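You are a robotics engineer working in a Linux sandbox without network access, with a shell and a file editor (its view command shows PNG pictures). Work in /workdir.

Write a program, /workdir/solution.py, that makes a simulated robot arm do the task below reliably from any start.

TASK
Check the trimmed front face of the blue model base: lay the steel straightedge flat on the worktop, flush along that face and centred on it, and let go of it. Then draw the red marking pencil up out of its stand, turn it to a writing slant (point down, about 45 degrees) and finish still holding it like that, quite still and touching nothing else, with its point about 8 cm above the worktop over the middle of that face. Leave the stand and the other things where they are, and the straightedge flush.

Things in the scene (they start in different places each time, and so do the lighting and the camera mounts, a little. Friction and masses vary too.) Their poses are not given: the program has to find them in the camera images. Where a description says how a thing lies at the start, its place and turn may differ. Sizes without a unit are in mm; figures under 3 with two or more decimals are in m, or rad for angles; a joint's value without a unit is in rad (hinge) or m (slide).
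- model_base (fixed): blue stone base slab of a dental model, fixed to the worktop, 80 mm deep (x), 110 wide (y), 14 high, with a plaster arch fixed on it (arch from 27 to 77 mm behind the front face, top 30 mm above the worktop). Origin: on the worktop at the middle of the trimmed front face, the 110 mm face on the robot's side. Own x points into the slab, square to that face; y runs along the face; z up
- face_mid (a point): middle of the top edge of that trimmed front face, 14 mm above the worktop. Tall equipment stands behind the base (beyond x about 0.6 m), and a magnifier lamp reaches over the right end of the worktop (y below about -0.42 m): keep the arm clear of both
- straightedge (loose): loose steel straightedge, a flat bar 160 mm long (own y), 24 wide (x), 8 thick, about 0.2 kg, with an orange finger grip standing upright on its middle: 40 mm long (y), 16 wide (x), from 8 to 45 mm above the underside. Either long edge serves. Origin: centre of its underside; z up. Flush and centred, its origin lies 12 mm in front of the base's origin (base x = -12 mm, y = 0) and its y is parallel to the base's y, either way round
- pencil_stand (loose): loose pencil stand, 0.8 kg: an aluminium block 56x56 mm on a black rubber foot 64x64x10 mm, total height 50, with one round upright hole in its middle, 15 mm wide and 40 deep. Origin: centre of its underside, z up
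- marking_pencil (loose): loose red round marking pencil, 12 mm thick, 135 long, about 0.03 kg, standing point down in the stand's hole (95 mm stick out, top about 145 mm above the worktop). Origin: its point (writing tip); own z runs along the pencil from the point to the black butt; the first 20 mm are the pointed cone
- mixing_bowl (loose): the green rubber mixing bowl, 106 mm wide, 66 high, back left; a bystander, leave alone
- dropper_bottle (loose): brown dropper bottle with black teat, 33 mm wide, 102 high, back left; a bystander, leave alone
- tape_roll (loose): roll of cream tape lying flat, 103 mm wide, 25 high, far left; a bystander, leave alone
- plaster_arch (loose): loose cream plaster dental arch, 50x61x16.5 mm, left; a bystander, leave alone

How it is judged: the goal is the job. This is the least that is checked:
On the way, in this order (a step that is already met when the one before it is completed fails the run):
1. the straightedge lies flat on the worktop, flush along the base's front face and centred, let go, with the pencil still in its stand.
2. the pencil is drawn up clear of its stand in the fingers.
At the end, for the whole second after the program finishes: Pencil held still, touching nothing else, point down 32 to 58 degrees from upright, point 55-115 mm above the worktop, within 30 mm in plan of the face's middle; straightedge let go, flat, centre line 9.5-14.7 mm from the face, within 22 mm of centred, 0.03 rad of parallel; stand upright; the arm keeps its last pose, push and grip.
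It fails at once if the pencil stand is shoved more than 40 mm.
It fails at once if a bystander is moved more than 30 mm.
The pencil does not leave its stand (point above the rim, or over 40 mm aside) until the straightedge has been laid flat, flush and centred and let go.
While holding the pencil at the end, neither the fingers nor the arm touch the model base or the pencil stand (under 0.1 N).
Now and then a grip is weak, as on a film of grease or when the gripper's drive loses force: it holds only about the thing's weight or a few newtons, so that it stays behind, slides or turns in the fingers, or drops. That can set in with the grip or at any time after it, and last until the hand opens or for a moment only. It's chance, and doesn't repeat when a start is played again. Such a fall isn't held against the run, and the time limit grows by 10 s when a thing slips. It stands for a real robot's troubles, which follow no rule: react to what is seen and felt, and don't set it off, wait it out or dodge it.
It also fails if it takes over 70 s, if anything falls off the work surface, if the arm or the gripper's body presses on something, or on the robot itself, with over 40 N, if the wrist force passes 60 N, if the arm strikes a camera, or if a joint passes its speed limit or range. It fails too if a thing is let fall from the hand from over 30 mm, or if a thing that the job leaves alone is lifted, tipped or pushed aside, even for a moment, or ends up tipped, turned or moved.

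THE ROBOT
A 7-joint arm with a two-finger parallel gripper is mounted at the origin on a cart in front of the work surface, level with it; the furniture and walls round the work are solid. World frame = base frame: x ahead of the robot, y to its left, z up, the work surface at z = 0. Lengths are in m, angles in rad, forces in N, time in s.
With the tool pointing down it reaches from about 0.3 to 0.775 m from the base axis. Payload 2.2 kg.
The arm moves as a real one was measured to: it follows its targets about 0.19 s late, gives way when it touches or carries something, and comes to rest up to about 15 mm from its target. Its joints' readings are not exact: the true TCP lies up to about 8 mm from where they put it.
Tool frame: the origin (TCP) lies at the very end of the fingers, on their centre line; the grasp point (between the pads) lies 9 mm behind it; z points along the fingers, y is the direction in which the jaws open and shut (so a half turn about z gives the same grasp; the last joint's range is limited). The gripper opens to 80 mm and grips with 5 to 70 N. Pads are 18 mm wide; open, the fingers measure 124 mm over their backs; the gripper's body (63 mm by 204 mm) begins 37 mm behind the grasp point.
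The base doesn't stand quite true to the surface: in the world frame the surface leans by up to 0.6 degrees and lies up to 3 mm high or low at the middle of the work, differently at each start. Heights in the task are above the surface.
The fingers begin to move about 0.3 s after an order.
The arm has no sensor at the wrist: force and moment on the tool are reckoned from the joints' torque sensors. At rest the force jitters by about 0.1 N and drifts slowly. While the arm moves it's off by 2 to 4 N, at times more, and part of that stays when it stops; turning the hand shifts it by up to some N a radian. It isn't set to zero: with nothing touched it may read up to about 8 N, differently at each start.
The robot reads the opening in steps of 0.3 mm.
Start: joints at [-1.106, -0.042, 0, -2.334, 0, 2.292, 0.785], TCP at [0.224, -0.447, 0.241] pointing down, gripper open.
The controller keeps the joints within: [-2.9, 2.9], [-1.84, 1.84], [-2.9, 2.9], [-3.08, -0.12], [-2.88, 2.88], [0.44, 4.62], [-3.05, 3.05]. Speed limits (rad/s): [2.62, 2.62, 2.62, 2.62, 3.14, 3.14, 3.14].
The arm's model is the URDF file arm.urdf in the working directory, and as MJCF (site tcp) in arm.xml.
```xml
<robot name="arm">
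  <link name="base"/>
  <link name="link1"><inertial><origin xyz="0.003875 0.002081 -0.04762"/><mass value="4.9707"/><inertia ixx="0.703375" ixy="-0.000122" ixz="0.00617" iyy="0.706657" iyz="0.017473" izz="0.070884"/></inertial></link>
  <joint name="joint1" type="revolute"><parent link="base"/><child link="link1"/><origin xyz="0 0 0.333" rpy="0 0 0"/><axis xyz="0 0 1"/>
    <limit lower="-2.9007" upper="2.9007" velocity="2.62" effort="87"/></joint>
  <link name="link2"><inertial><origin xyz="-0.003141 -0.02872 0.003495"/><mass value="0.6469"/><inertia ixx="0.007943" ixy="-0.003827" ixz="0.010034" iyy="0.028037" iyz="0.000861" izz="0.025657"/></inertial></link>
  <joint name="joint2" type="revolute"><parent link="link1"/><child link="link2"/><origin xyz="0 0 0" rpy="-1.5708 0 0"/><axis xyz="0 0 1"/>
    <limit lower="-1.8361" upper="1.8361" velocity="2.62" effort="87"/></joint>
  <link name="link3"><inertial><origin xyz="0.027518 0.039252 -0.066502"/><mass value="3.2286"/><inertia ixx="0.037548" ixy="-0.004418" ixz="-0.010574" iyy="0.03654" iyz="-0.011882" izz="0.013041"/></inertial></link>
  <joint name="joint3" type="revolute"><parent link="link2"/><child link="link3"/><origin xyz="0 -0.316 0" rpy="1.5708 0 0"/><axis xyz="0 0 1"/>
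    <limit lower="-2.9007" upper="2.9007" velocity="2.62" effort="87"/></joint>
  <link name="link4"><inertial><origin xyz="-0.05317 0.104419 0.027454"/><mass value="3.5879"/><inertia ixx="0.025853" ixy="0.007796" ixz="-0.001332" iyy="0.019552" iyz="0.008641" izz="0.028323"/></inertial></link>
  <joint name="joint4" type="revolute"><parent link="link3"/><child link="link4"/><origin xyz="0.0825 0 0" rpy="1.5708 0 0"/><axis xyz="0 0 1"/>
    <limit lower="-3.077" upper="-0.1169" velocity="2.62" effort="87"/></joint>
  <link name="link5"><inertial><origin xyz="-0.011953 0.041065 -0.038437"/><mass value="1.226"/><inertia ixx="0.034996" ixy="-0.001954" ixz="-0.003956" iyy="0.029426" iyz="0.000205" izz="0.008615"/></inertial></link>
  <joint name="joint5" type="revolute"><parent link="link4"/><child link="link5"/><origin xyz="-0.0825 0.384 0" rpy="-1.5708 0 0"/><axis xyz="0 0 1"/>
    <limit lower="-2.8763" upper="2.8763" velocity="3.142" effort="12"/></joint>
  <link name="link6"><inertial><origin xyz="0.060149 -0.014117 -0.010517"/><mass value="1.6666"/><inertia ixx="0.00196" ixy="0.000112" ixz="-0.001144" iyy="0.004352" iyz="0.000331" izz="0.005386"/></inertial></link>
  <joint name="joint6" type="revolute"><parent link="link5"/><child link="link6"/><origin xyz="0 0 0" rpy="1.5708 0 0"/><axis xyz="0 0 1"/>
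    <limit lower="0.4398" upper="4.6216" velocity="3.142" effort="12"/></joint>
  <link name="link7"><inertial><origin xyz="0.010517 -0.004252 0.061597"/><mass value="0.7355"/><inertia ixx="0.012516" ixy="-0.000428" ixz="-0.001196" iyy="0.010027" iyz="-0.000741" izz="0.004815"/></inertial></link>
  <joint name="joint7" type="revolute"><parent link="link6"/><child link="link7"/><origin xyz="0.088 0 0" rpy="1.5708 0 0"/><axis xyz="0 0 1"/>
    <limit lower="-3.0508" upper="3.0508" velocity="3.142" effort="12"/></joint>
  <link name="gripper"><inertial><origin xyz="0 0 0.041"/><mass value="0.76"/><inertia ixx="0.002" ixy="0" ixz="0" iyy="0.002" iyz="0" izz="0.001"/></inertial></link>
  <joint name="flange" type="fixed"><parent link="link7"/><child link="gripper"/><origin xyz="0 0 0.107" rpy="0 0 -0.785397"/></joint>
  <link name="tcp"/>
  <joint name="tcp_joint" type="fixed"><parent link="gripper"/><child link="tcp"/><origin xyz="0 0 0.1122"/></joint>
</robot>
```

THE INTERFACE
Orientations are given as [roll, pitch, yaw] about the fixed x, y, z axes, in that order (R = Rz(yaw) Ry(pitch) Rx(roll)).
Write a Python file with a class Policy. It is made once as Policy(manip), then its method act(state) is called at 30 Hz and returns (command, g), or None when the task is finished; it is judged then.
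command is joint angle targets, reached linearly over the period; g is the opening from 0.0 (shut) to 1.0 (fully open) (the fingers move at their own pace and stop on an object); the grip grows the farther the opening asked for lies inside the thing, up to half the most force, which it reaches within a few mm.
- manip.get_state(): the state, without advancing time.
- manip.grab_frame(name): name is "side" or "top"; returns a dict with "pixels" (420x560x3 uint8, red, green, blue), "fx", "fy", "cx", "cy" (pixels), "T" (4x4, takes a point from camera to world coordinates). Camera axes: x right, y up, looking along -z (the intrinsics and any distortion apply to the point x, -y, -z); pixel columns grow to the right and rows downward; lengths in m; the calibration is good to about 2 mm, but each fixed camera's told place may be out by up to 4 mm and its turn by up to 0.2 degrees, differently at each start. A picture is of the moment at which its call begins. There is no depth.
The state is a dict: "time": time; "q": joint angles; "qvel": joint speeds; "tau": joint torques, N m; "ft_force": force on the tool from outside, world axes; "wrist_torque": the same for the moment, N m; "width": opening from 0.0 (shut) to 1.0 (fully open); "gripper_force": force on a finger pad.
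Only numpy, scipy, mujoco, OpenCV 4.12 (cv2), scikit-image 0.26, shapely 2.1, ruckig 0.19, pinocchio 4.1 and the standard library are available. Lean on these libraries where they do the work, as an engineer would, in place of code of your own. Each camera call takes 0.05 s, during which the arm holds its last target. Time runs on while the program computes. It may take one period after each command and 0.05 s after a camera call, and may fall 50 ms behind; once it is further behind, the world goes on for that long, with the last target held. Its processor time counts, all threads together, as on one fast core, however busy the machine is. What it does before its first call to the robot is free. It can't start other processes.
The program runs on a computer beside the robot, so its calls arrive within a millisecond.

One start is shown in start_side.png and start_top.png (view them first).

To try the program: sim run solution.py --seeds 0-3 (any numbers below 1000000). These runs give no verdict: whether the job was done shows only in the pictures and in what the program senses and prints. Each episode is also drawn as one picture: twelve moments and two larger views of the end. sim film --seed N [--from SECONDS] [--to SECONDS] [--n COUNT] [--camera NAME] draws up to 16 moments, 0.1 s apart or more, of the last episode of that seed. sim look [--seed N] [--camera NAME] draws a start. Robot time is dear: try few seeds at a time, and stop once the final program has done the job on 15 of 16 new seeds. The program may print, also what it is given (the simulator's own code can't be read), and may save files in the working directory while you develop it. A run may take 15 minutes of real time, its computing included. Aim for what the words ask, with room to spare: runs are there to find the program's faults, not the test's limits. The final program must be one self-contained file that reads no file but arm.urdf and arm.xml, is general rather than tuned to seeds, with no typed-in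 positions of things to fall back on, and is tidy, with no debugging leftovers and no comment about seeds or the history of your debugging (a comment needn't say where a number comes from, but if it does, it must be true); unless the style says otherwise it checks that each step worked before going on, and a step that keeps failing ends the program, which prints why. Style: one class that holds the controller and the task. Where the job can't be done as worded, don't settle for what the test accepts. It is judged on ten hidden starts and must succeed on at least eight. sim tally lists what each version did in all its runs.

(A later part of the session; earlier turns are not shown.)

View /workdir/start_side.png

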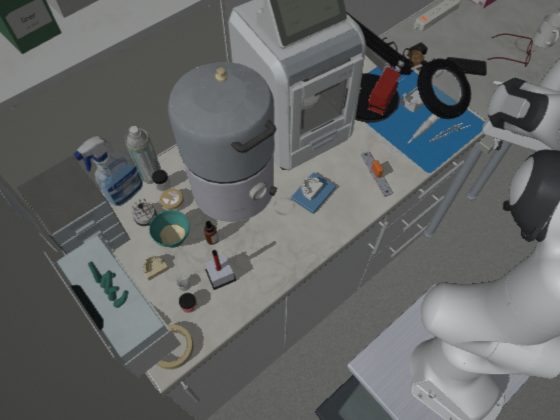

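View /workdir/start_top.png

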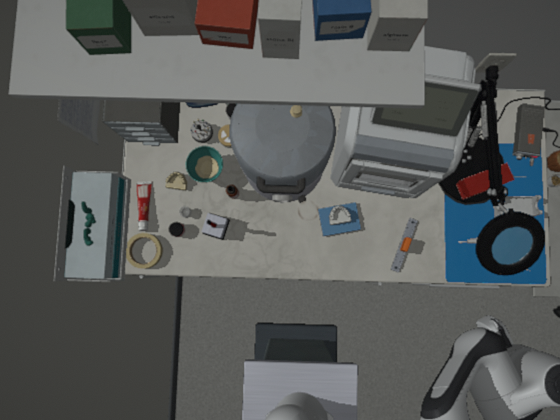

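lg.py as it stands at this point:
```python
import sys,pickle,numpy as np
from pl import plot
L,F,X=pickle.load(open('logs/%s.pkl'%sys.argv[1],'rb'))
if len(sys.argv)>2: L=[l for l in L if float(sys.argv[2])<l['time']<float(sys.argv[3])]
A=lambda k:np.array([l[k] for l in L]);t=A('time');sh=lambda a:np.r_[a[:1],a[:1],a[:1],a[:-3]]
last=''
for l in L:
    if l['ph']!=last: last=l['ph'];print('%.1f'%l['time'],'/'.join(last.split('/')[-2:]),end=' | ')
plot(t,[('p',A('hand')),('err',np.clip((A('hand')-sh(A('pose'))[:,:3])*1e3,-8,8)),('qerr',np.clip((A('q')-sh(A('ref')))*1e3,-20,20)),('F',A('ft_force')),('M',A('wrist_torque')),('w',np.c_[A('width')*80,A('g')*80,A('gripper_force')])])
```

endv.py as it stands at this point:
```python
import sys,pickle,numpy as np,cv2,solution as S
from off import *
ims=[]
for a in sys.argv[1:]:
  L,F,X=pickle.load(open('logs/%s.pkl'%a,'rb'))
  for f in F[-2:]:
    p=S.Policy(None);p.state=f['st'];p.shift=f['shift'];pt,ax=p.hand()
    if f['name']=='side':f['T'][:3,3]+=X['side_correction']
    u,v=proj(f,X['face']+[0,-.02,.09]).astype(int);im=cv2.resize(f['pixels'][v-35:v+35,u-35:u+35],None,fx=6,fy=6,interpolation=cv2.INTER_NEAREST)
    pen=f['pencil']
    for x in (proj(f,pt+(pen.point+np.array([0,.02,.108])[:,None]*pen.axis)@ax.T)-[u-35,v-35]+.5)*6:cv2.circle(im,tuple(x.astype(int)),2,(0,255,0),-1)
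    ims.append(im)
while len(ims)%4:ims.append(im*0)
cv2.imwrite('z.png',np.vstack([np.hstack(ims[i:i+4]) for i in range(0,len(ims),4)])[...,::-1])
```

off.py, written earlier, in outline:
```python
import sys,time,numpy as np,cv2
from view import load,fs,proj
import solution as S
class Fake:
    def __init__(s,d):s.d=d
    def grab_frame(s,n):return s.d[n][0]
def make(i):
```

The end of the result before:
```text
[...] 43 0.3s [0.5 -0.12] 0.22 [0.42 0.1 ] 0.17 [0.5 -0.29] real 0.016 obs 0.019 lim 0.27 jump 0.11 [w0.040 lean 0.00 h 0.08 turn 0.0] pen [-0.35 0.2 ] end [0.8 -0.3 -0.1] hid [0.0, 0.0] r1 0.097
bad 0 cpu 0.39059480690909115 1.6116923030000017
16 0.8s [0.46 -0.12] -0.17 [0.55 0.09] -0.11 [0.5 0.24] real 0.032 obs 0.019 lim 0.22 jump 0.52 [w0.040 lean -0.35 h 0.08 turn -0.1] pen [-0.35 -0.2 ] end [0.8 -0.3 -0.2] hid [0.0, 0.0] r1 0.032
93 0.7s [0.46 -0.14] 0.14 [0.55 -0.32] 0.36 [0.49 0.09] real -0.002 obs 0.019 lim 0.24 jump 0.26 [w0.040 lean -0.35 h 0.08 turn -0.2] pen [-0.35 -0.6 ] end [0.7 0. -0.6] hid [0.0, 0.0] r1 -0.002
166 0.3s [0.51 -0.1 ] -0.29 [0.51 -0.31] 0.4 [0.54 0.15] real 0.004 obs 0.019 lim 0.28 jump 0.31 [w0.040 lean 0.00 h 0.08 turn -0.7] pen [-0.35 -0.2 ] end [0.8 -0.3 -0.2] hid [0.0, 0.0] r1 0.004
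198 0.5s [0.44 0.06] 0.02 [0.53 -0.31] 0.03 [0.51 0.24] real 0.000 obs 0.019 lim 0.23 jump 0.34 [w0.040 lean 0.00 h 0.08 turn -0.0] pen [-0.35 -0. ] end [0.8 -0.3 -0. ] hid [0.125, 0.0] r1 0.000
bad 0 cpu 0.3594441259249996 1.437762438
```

```bash
cd /workdir; cat solution.py hook.py > dev.py; for s in 0 12 27 32; do sim run dev.py --seeds $s; done
```

```text
seed 0: ran (32.2 s, 0.4 s of it while the program computed)
  peaks (forces smoothed over 0.04 s; joint_speed as a share of its limit): {'wrist_N': 11.75, 'joint_speed': 0.58}
  printed:
      t 0.0 shift [ 2.2 -1.5  0. ] at [ 0.23 -0.45  0.25  0.    0.   -1.11]
    Straightedge: gap -34.1 mm, off centre 179.0 mm, skew 0.292 rad
      t 18.7 shift [2.8 0.3 0. ] at [ 0.27 -0.27  0.25  0.    0.    0.  ]
      bar-hand in tool axes [-0.5 -1.9 -1.9]
    Straightedge: gap 0.7 mm, off centre 2.7 mm, skew -0.005 rad
      pinch dF [-0.61  0.79  0.39] w 11.4 cmd 11.2 f 10.5
    Pencil: slant 44 deg, point off by [2. 3. 1.] mm, creep 0.0 mm
    log 420522
seed 0 drawn, picture: /workdir/pics/film_49_0.png
1 run
seed 12: ran (38.53 s, 0.43 s of it while the program computed)
  peaks (forces smoothed over 0.04 s; joint_speed as a share of its limit): {'wrist_N': 6.47, 'joint_speed': 0.45}
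  printed:
      t 0.0 shift [-0.4  0.9  0. ] at [ 0.22 -0.45  0.25  0.    0.   -1.11]
    Straightedge: gap -130.9 mm, off centre 352.7 mm, skew -0.438 rad
      t 22.1 shift [0.5 5.1 0. ] at [ 0.27 -0.27  0.25  0.    0.    0.  ]
      bar-hand in tool axes [ 0.4 -4.3 -1.2]
    Straightedge: gap 0.8 mm, off centre 4.4 mm, skew -0.004 rad
      pinch dF [-0.96 -2.01  0.49] w 11.4 cmd 11.0 f 10.9
    Pencil: slant 44 deg, point off by [-1.  0.  0.] mm, creep 2.1 mm
    log 394198
seed 12 drawn, picture: /workdir/pics/film_50_12.png
1 run
seed 27: ran (37.29 s, 0.82 s of it while the program computed)
  peaks (forces smoothed over 0.04 s; joint_speed as a share of its limit): {'wrist_N': 8.53, 'joint_speed': 0.57}
  printed:
      t 0.0 shift [ 2.6 -1.6  0. ] at [ 0.23 -0.45  0.25  0.    0.   -1.11]
    Straightedge: gap 32.5 mm, off centre 406.8 mm, skew 1.246 rad
      t 22.1 shift [3.1 2.8 0. ] at [ 0.27 -0.27  0.25  0.    0.   -0.  ]
      bar-hand in tool axes [-2.4 -4.4 -2.1]
    Straightedge: gap 0.5 mm, off centre 4.4 mm, skew -0.012 rad
      pinch dF [-0.16 -0.58  0.05] w 11.4 cmd 11.1 f 12.8
    Pencil: slant 45 deg, point off by [ 2. -4.  1.] mm, creep 0.0 mm
    log 399948
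seed 27 drawn, picture: /workdir/pics/film_51_27.png
1 run
seed 32: ran (50.16 s, 0.86 s of it while the program computed)
  peaks (forces smoothed over 0.04 s; joint_speed as a share of its limit): {'wrist_N': 15.01, 'joint_speed': 0.37}
  printed:
      t 0.0 shift [-0.4  1.8  0. ] at [ 0.22 -0.44  0.25  0.    0.   -1.11]
    Straightedge: gap -74.6 mm, off centre -191.7 mm, skew -1.186 rad
      t 18.1 shift [-5.3  2.3  0. ] at [ 0.27 -0.27  0.25  0.    0.    0.  ]
      bar-hand in tool axes [12.  -5.   2.2]
    Straightedge: gap 0.8 mm, off centre 14.8 mm, skew 0.001 rad
      t 34.7 shift [-5.3  2.3  0. ] at [ 0.27 -0.27  0.25  0.    0.    0.  ]
      bar-hand in tool axes [ 0.6  0.  -0.3]
    Straightedge: gap 0.4 mm, off centre 0.7 mm, skew 0.001 rad
      pinch dF [ 0.23 -0.03  0.81] w 11.7 cmd 11.4 f 8.5
    Pencil: slant 46 deg, point off by [ 5. 13. -3.] mm, creep 0.0 mm
    Pencil: slant 45 deg, point off by [-1.  0.  0.] mm, creep 0.0 mm
    log 408888
seed 32 drawn, picture: /workdir/pics/film_52_32.png
1 run
```

```bash
cd /workdir; python3 lg.py 408888 3 18; cp p.png p2.png; echo; python3 lg.py 394198 25 40; python3 endv.py 420522 394198 399948 408888
```

View /workdir/p2.png

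View /workdir/p.png

View /workdir/z.png

View /workdir/pics/film_51_27.png

```text
3.0 follow/move | 3.3 move_bar/wait | 3.6 feel/move | 4.7 settle/wait | 4.8 set_fingers/wait | 5.3 grip/set_fingers | 5.7 follow/move | 7.9 set_bar_down/move | 8.4 set_bar_down/wait | 8.8 feel/move | 10.1 set_bar_down/move | 10.3 set_bar_down/wait | 10.7 feel/move | 11.9 set_bar_down/seat_bar | 13.2 set_bar_down/move | 13.4 set_bar_down/wait | 13.6 set_fingers/wait | 14.1 release/set_fingers | 14.4 move_bar/move | 15.2 follow/move | 
25.0 feel/move | 26.3 settle/wait | 26.5 draw_pencil/settle | 27.0 pinch/pinch | 29.9 feel/move | 31.4 draw_pencil/move | 32.1 draw_pencil/wait | 32.2 follow/move | 36.4 settle/wait | 36.6 present_pencil/wait |
```

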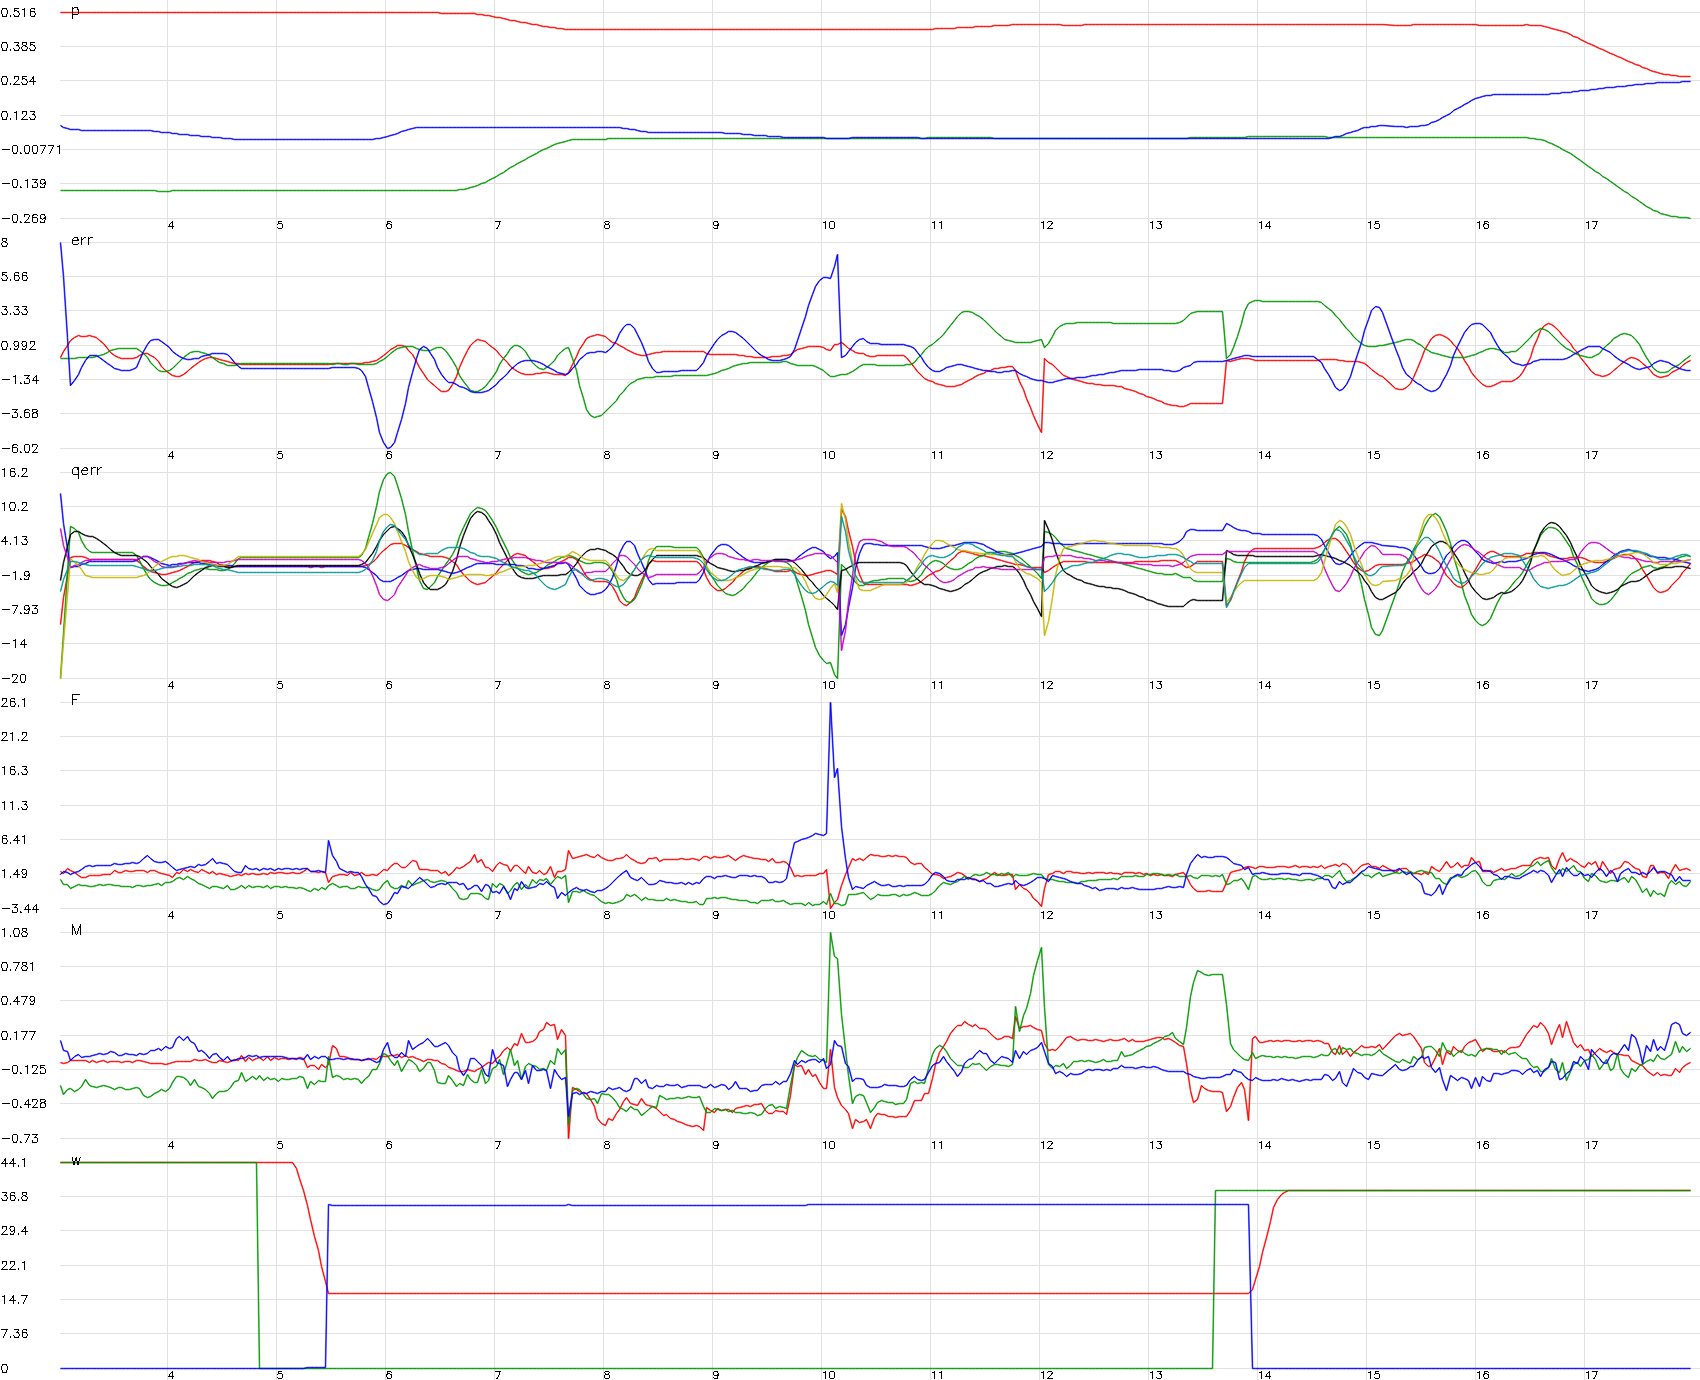

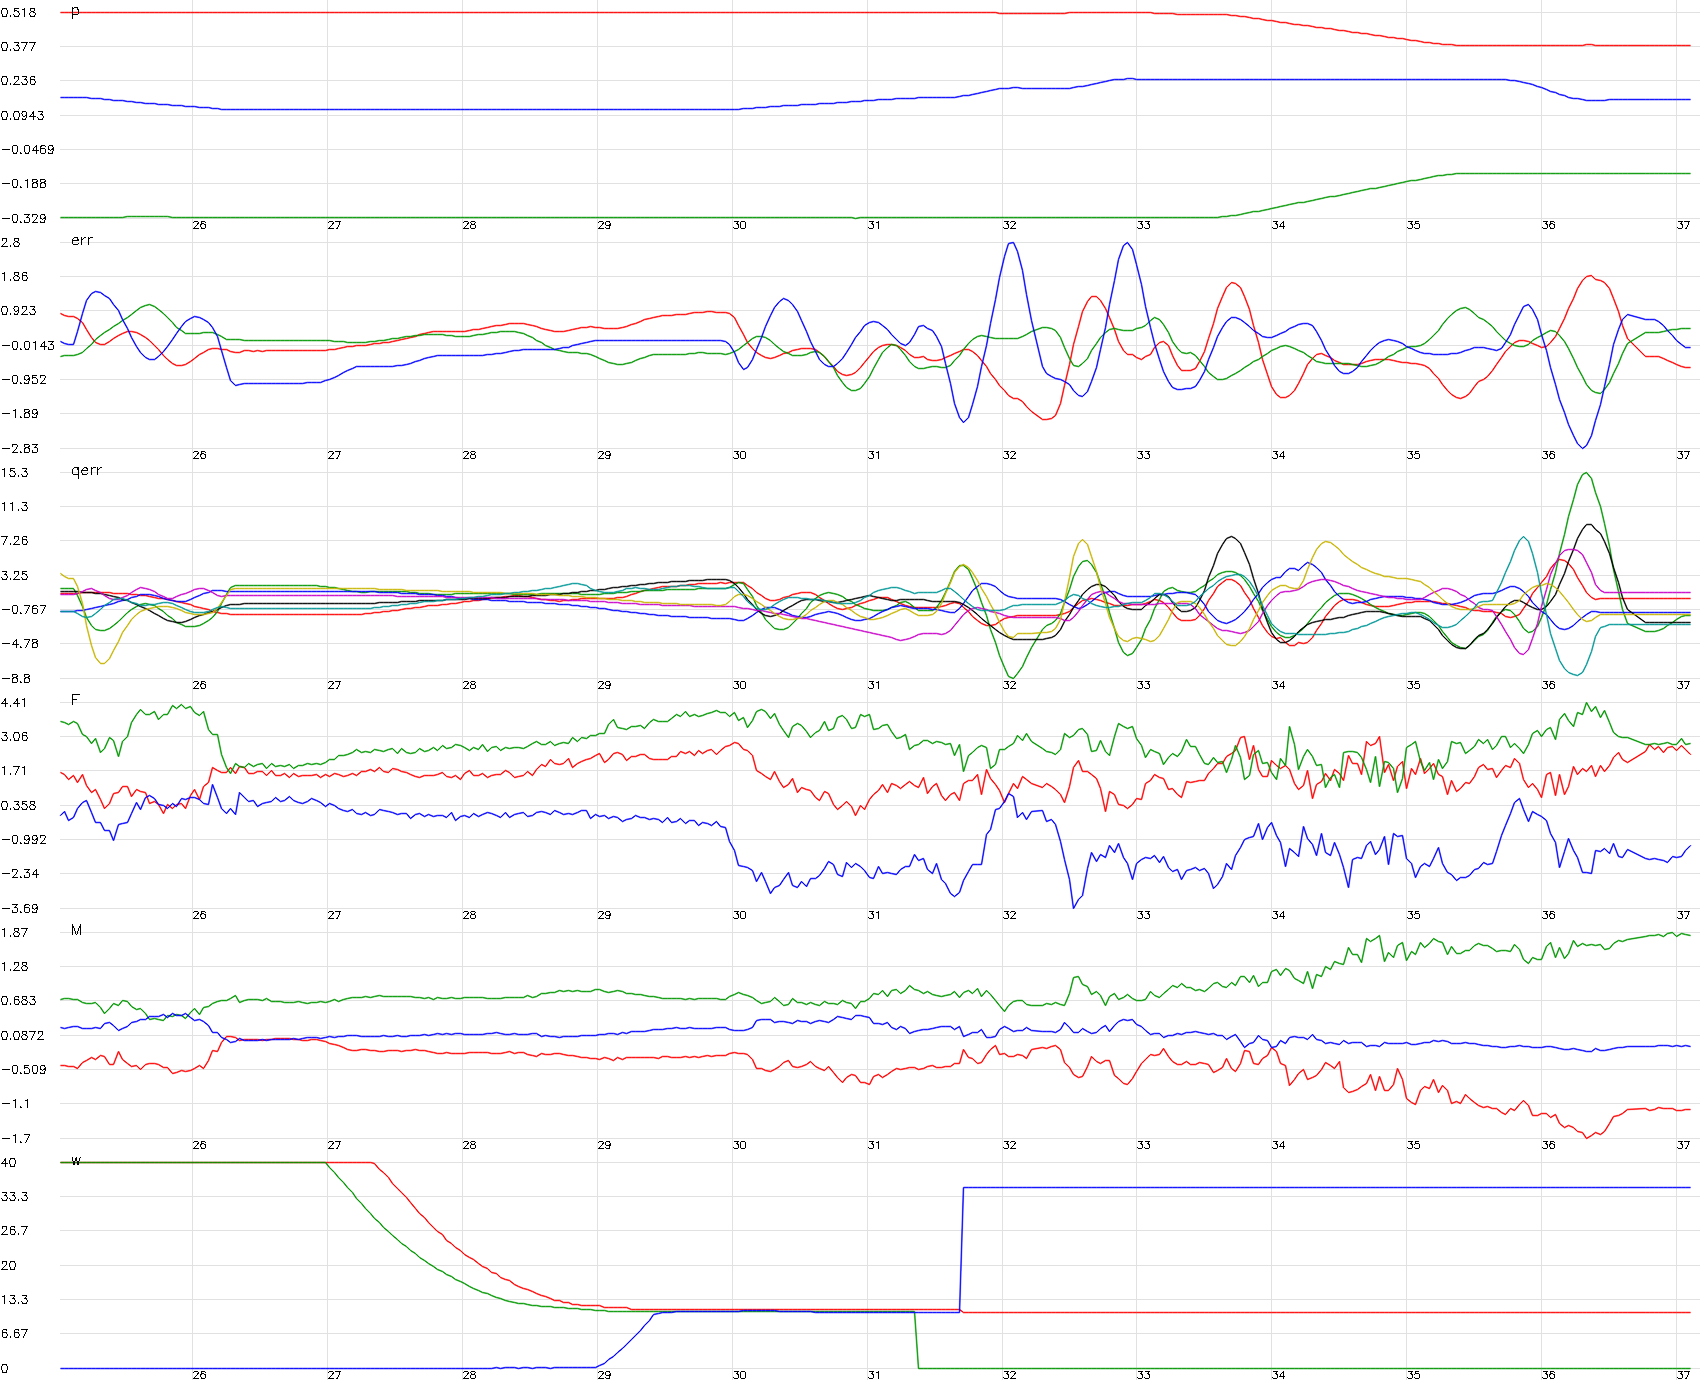

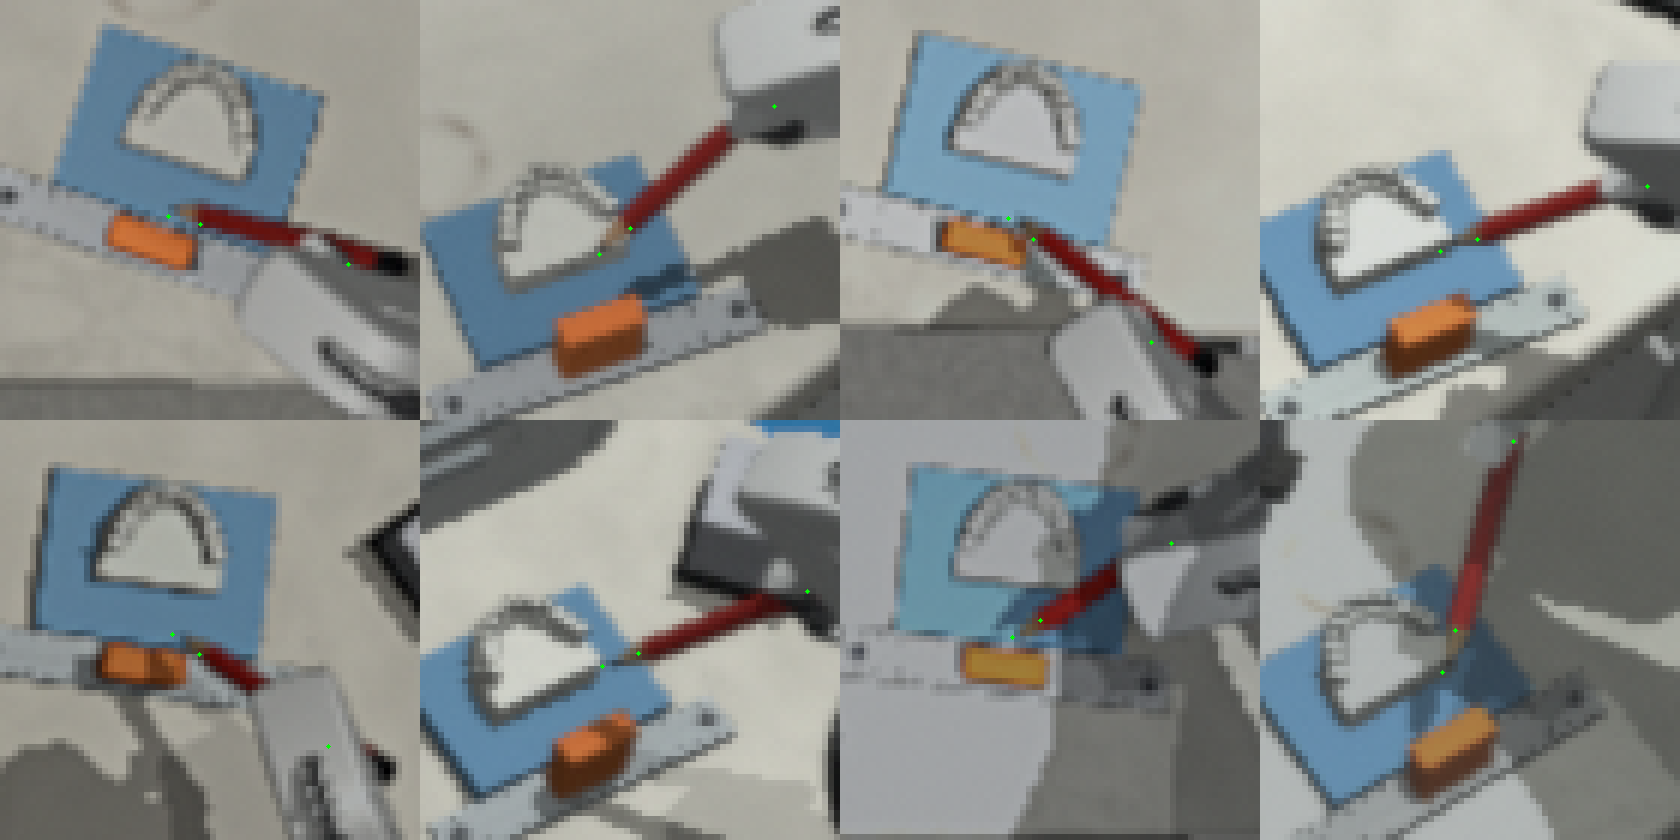

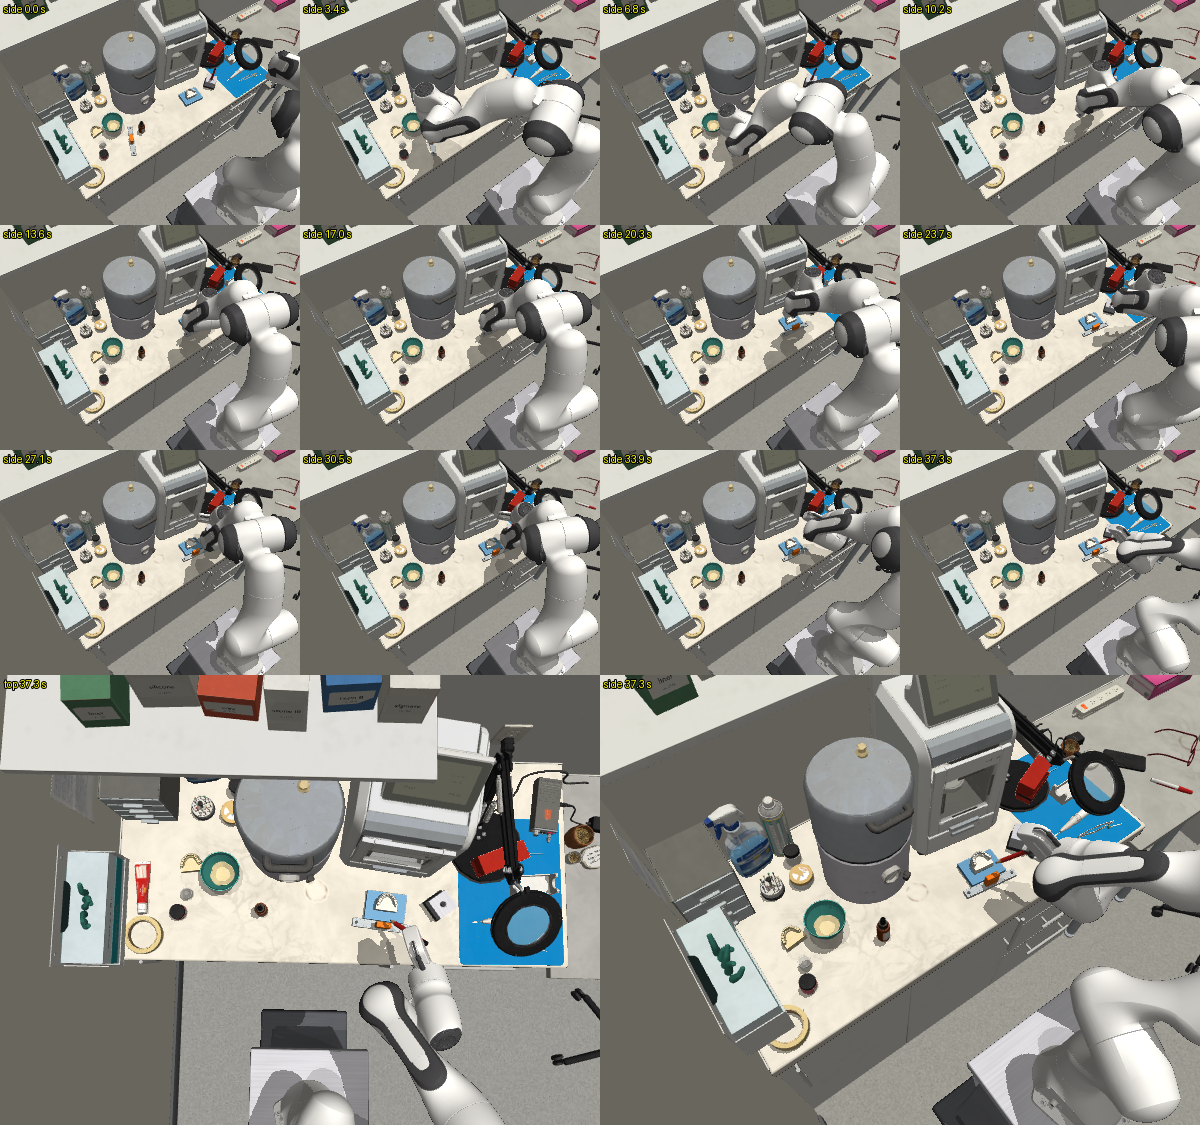

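```bash
cd /workdir; cat > t.py <<'E'
from off import *
import pickle
for i in range(44):
    p=make(i);p.survey();a=p.find_pencil_in_stand();d=(p.stand-p.face)@S.rotation(p.face_yaw*S.UP);print(i,a[:2],'stand in base frame',(d[:2]*1e3).round(),end='\n' if i%2 else '   ')
for a in (420522,394198,399948,408888):
    L,F,X=pickle.load(open('logs/%s.pkl'%a,'rb'));P=[l for l in L if 'pinch' in l['ph']];print(a,(P[0]['pose'][:2]-X['stand'][:2])*1e3,(P[-1]['pose']-P[0]['pose'])[:2]*1e3,F[-1]['pencil'],F[-3]['pencil'])
ims=[]
for f in [f for f in F if f['name']=='top'][:3]+[f for f in F if f['name']=='side'][:3]:
    u,v=proj(f,[.46,.08,0]).astype(int);ims.append(cv2.resize(f['pixels'][v-40:v+30,u-50:u+50],None,fx=6,fy=6,interpolation=cv2.INTER_CUBIC))
cv2.imwrite('z.png',np.vstack([np.hstack(ims[:3]),np.hstack(ims[3:])])[...,::-1])
E
python3 t.py; sim film --seed 32 --from 7.2 --to 11 --n 8 --camera top
```

View /workdir/z.png

```text
0 [-0.015  0.03 ] stand in base frame [ 167. -254.]   1 [-0.015  0.015] stand in base frame [  47. -257.]
2 [-0.03   0.015] stand in base frame [  14. -245.]   3 [-0.015   0.0449] stand in base frame [  71. -156.]
4 [-0.015  0.03 ] stand in base frame [ 130. -217.]   5 [-0.015  0.015] stand in base frame [-141.  338.]
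6 [-0.015   0.0449] stand in base frame [ 36. 186.]   picture: /workdir/pics/part_0_32.png
Traceback (most recent call last):
  File "/workdir/t.py", line 4, in <module>
    p=make(i);p.survey();a=p.find_pencil_in_stand();d=(p.stand-p.face)@S.rotation(p.face_yaw*S.UP);print(i,a[:2],'stand in base frame',(d[:2]*1e3).round(),end='\n' if i%2 else '   ')
                                                                                                           ~^^^^
TypeError: 'NoneType' object is not subscriptable
```

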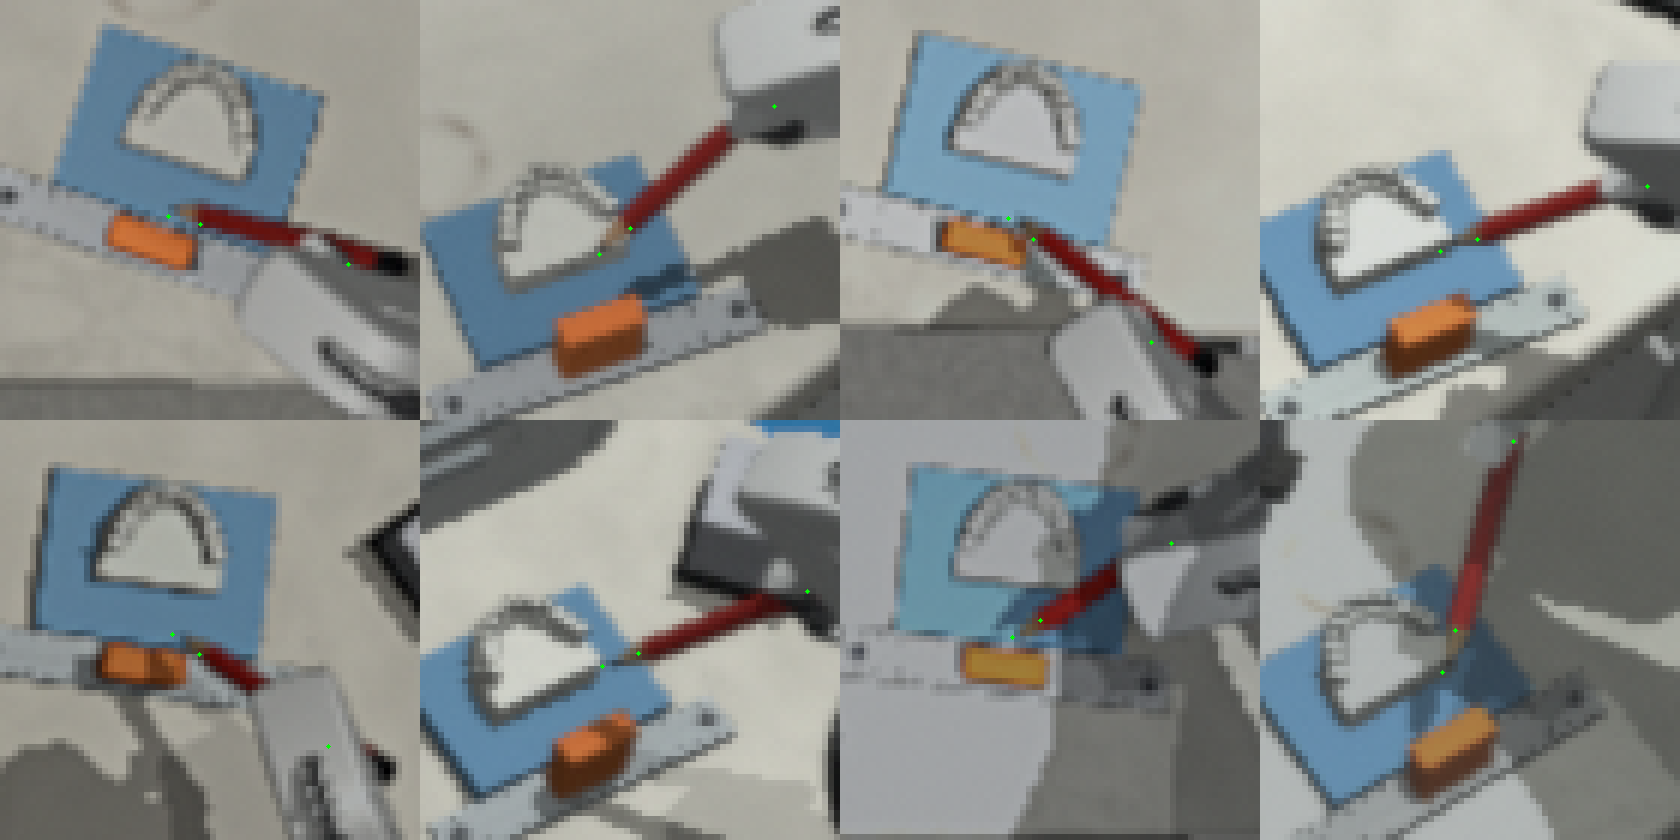

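```bash
cd /workdir; sed -i 's/^    p=make(i);p.survey();a=.*$/    p=make(i);p.survey();d=(p.stand-p.face)@S.rotation(p.face_yaw*S.UP);P=p.stand+np.linspace(.06,.12,9)[:,None]*S.UP;print(i,[int(np.median(S.sample(p.side,p.side[c],P))) for c in("r","g","b","red")],[int(np.max(S.sample(p.top,p.top[c],P))) for c in("red",)],(d[:2]*1e3).round(),end="\\n" if i%3==2 else "   ")/' t.py; python3 t.py
```

View /workdir/z.png

```text
0 [67, 23, 21, 41] [49] [ 167. -254.]   1 [60, 23, 19, 35] [33] [  47. -257.]   2 [58, 27, 24, 30] [38] [  14. -245.]
3 [91, 28, 25, 60] [57] [  71. -156.]   4 [70, 45, 44, 23] [39] [ 130. -217.]   5 [49, 17, 16, 31] [31] [-141.  338.]
6 [60, 29, 29, 28] [9] [ 36. 186.]   7 [80, 63, 60, 14] [29] [135. -91.]   8 [77, 57, 55, 17] [33] [ 63. 135.]
9 [91, 75, 70, 12] [36] [ 99. 271.]   10 [73, 48, 48, 23] [36] [  79. -135.]   11 [85, 63, 60, 19] [21] [-64. 209.]
12 [57, 22, 22, 32] [32] [ 133. -214.]   13 [62, 20, 19, 41] [45] [ 67. 364.]   14 [56, 17, 17, 37] [19] [ 16. 321.]
15 [62, 21, 20, 39] [22] [ -30. -308.]   16 [64, 31, 28, 29] [11] [ 58. 255.]   17 [61, 28, 27, 33] [32] [-137.  312.]
18 [46, 13, 11, 29] [29] [ -60. -117.]   19 [54, 19, 17, 31] [14] [ 34. 213.]   20 [82, 28, 26, 52] [74] [110. 287.]
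21 [53, 21, 20, 31] [7] [-73. 159.]   22 [78, 59, 56, 15] [43] [122. 276.]   23 [92, 30, 26, 59] [65] [  81. -331.]
24 [53, 21, 20, 29] [20] [ -21. -279.]   25 [64, 40, 39, 22] [19] [ 108. -133.]   26 [61, 26, 25, 33] [19] [ 89. 138.]
27 [55, 23, 24, 31] [31] [  62. -144.]   28 [51, 18, 17, 31] [31] [  83. -313.]   29 [68, 37, 38, 29] [23] [ 81. 295.]
30 [76, 50, 50, 24] [39] [  44. -324.]   31 [56, 19, 18, 36] [31] [ -51. -162.]   32 [63, 45, 45, 18] [18] [-40. 113.]
33 [62, 38, 39, 22] [32] [ 119. -185.]   34 [75, 61, 58, 12] [13] [ 24. 274.]   35 [67, 18, 17, 47] [3] [127. 293.]
36 [69, 46, 44, 20] [19] [  45. -221.]   37 [71, 49, 49, 21] [33] [ -87. -298.]   38 [66, 41, 40, 24] [11] [152. 336.]
39 [88, 66, 62, 17] [47] [ 27. 216.]   40 [84, 61, 61, 20] [18] [120. 245.]   41 [85, 71, 69, 11] [23] [142. 159.]
42 [55, 18, 17, 35] [9] [  27. -123.]   43 [73, 39, 36, 31] [39] [ -38. -172.]   420522 [ 1.1448 -0.484 ] [-0.3059 -0.7229] namespace(point=array([-0.0388,  0.    ,  0.1006]), axis=array([ 0.3587, -0.    , -0.9334])) namespace(point=array([-0.0388,  0.    ,  0.1006]), axis=array([ 0.3587, -0.    , -0.9334]))
394198 [-2.2859  2.3537] [-2.2102 -2.1464] namespace(point=array([-0.0337, -0.    ,  0.1028]), axis=array([ 0.3041,  0.    , -0.9526])) namespace(point=array([-0.0337, -0.    ,  0.1028]), axis=array([ 0.3041,  0.    , -0.9526]))
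399948 [-1.0997  1.1323] [0.2216 0.2157] namespace(point=array([-0.0545, -0.    ,  0.0929]), axis=array([ 0.5057,  0.    , -0.8627])) namespace(point=array([-0.0545, -0.    ,  0.0929]), axis=array([ 0.5057,  0.    , -0.8627]))
408888 [0.5777 3.3495] [-0.7567  0.1303] namespace(point=array([-0.0336, -0.003 ,  0.111 ]), axis=array([ 0.2897,  0.    , -0.9571])) namespace(point=array([-0.0336, -0.003 ,  0.111 ]), axis=array([ 0.2897,  0.    , -0.9571]))
```

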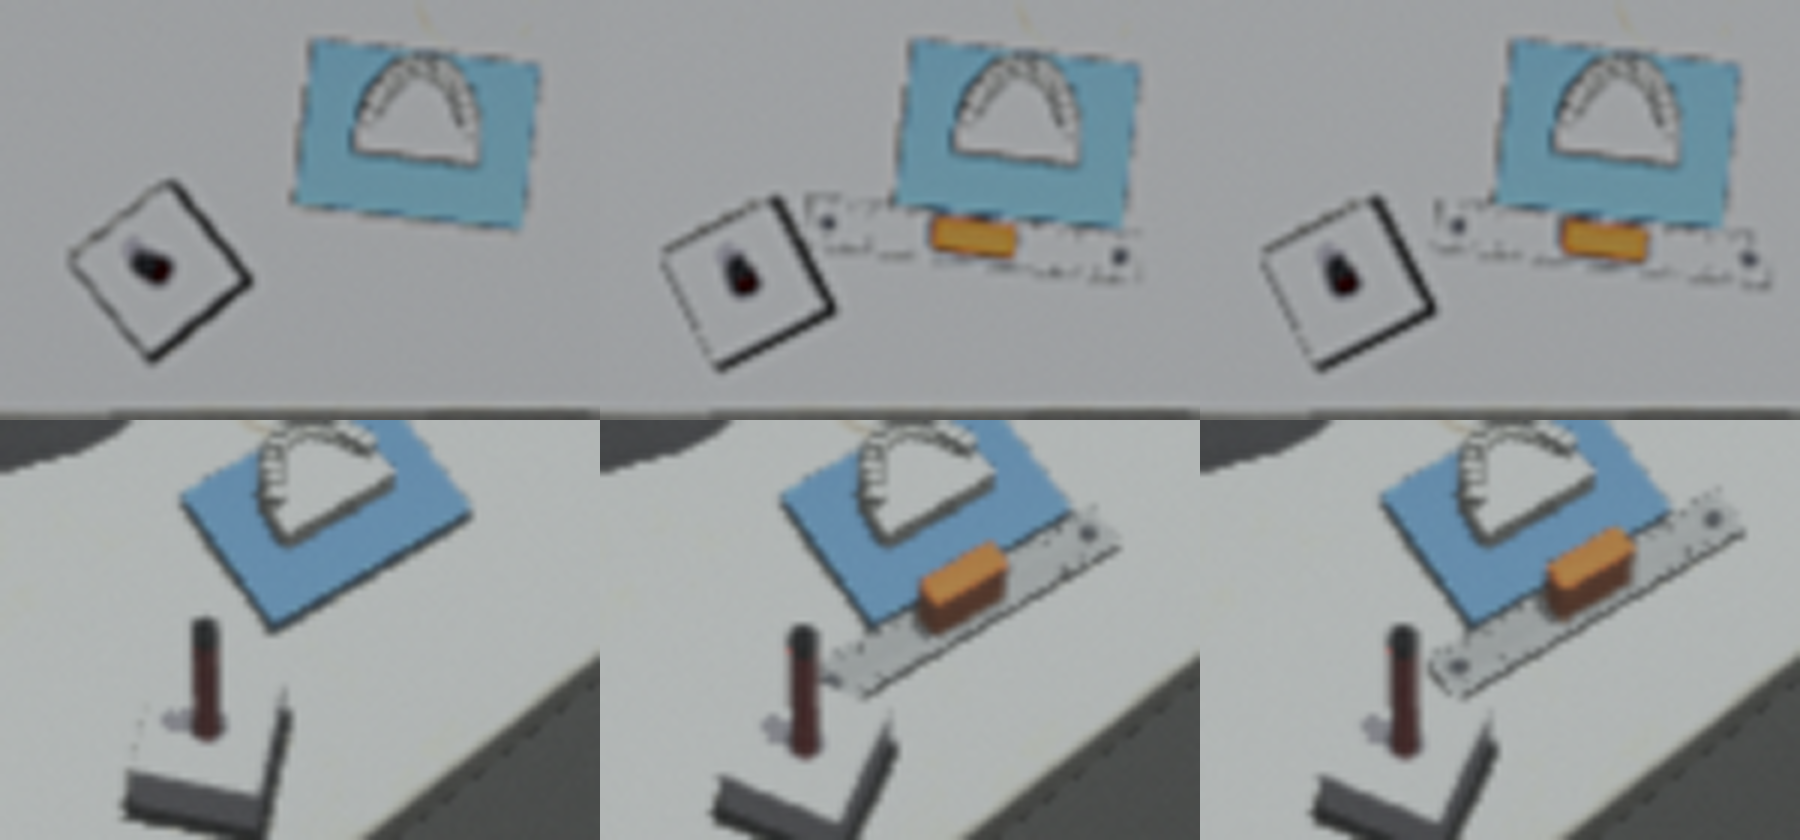

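```bash
cd /workdir; cat > t2.py <<'E'
from off import *
import pickle
for a in (434310,420522,394198,399948,408888):
    L,F,X=pickle.load(open('logs/%s.pkl'%a,'rb'));p=S.Policy(Fake({'top':[F[-2]],'side':[F[-1]]}));p.state=F[-1]['st'];p.shift=F[-1]['shift'];p.side_correction=X['side_correction'];p.pencil=F[-1]['pencil']
    m=p.find_held_pencil();print(a,'side mm',1e3*m.point@np.cross([0,1,0],m.axis),'jaw',m.point[1],'len',-m.point@m.axis,'turn',np.arctan2(m.axis[0],-m.axis[2])-np.arctan2(p.pencil.axis[0],-p.pencil.axis[2]))
ims=[]
for n in('top','side'):
  for i in(0,1,12,27):
    p=make(i);p.survey();f=getattr(p,n);u,v=proj(f,p.stand+[0,0,.08]).astype(int);im=cv2.resize(f['pixels'][v-22:v+22,u-22:u+22],None,fx=10,fy=10,interpolation=cv2.INTER_CUBIC)
    for z in(.05,.145):
        for x in (proj(f,p.stand+S.ring(.006,z))-[u-22,v-22]+.5)*10:cv2.circle(im,tuple(x.astype(int)),1,(0,255,0),-1)
    ims.append(im)
cv2.imwrite('z.png',np.vstack([np.hstack(ims[:4]),np.hstack(ims[4:])])[...,::-1])
E
python3 t2.py
```

View /workdir/z.png

```text
434310 side mm -2.000000000000001 jaw 0.0 len 0.10800000000000008 turn -1.4432899320127035e-15
420522 side mm -5.9999999999999964 jaw -0.003 len 0.10900000000000007 turn 0.03999999999999865
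394198 side mm -10.000000000000002 jaw 0.0 len 0.10700000000000008 turn 0.09999999999999876
399948 side mm -7.433031063072916e-15 jaw 0.0 len 0.10700000000000007 turn -0.04000000000000126
408888 side mm -1.9913921186994467e-15 jaw -0.003 len 0.11700000000000008 turn -8.326672684688674e-16
```

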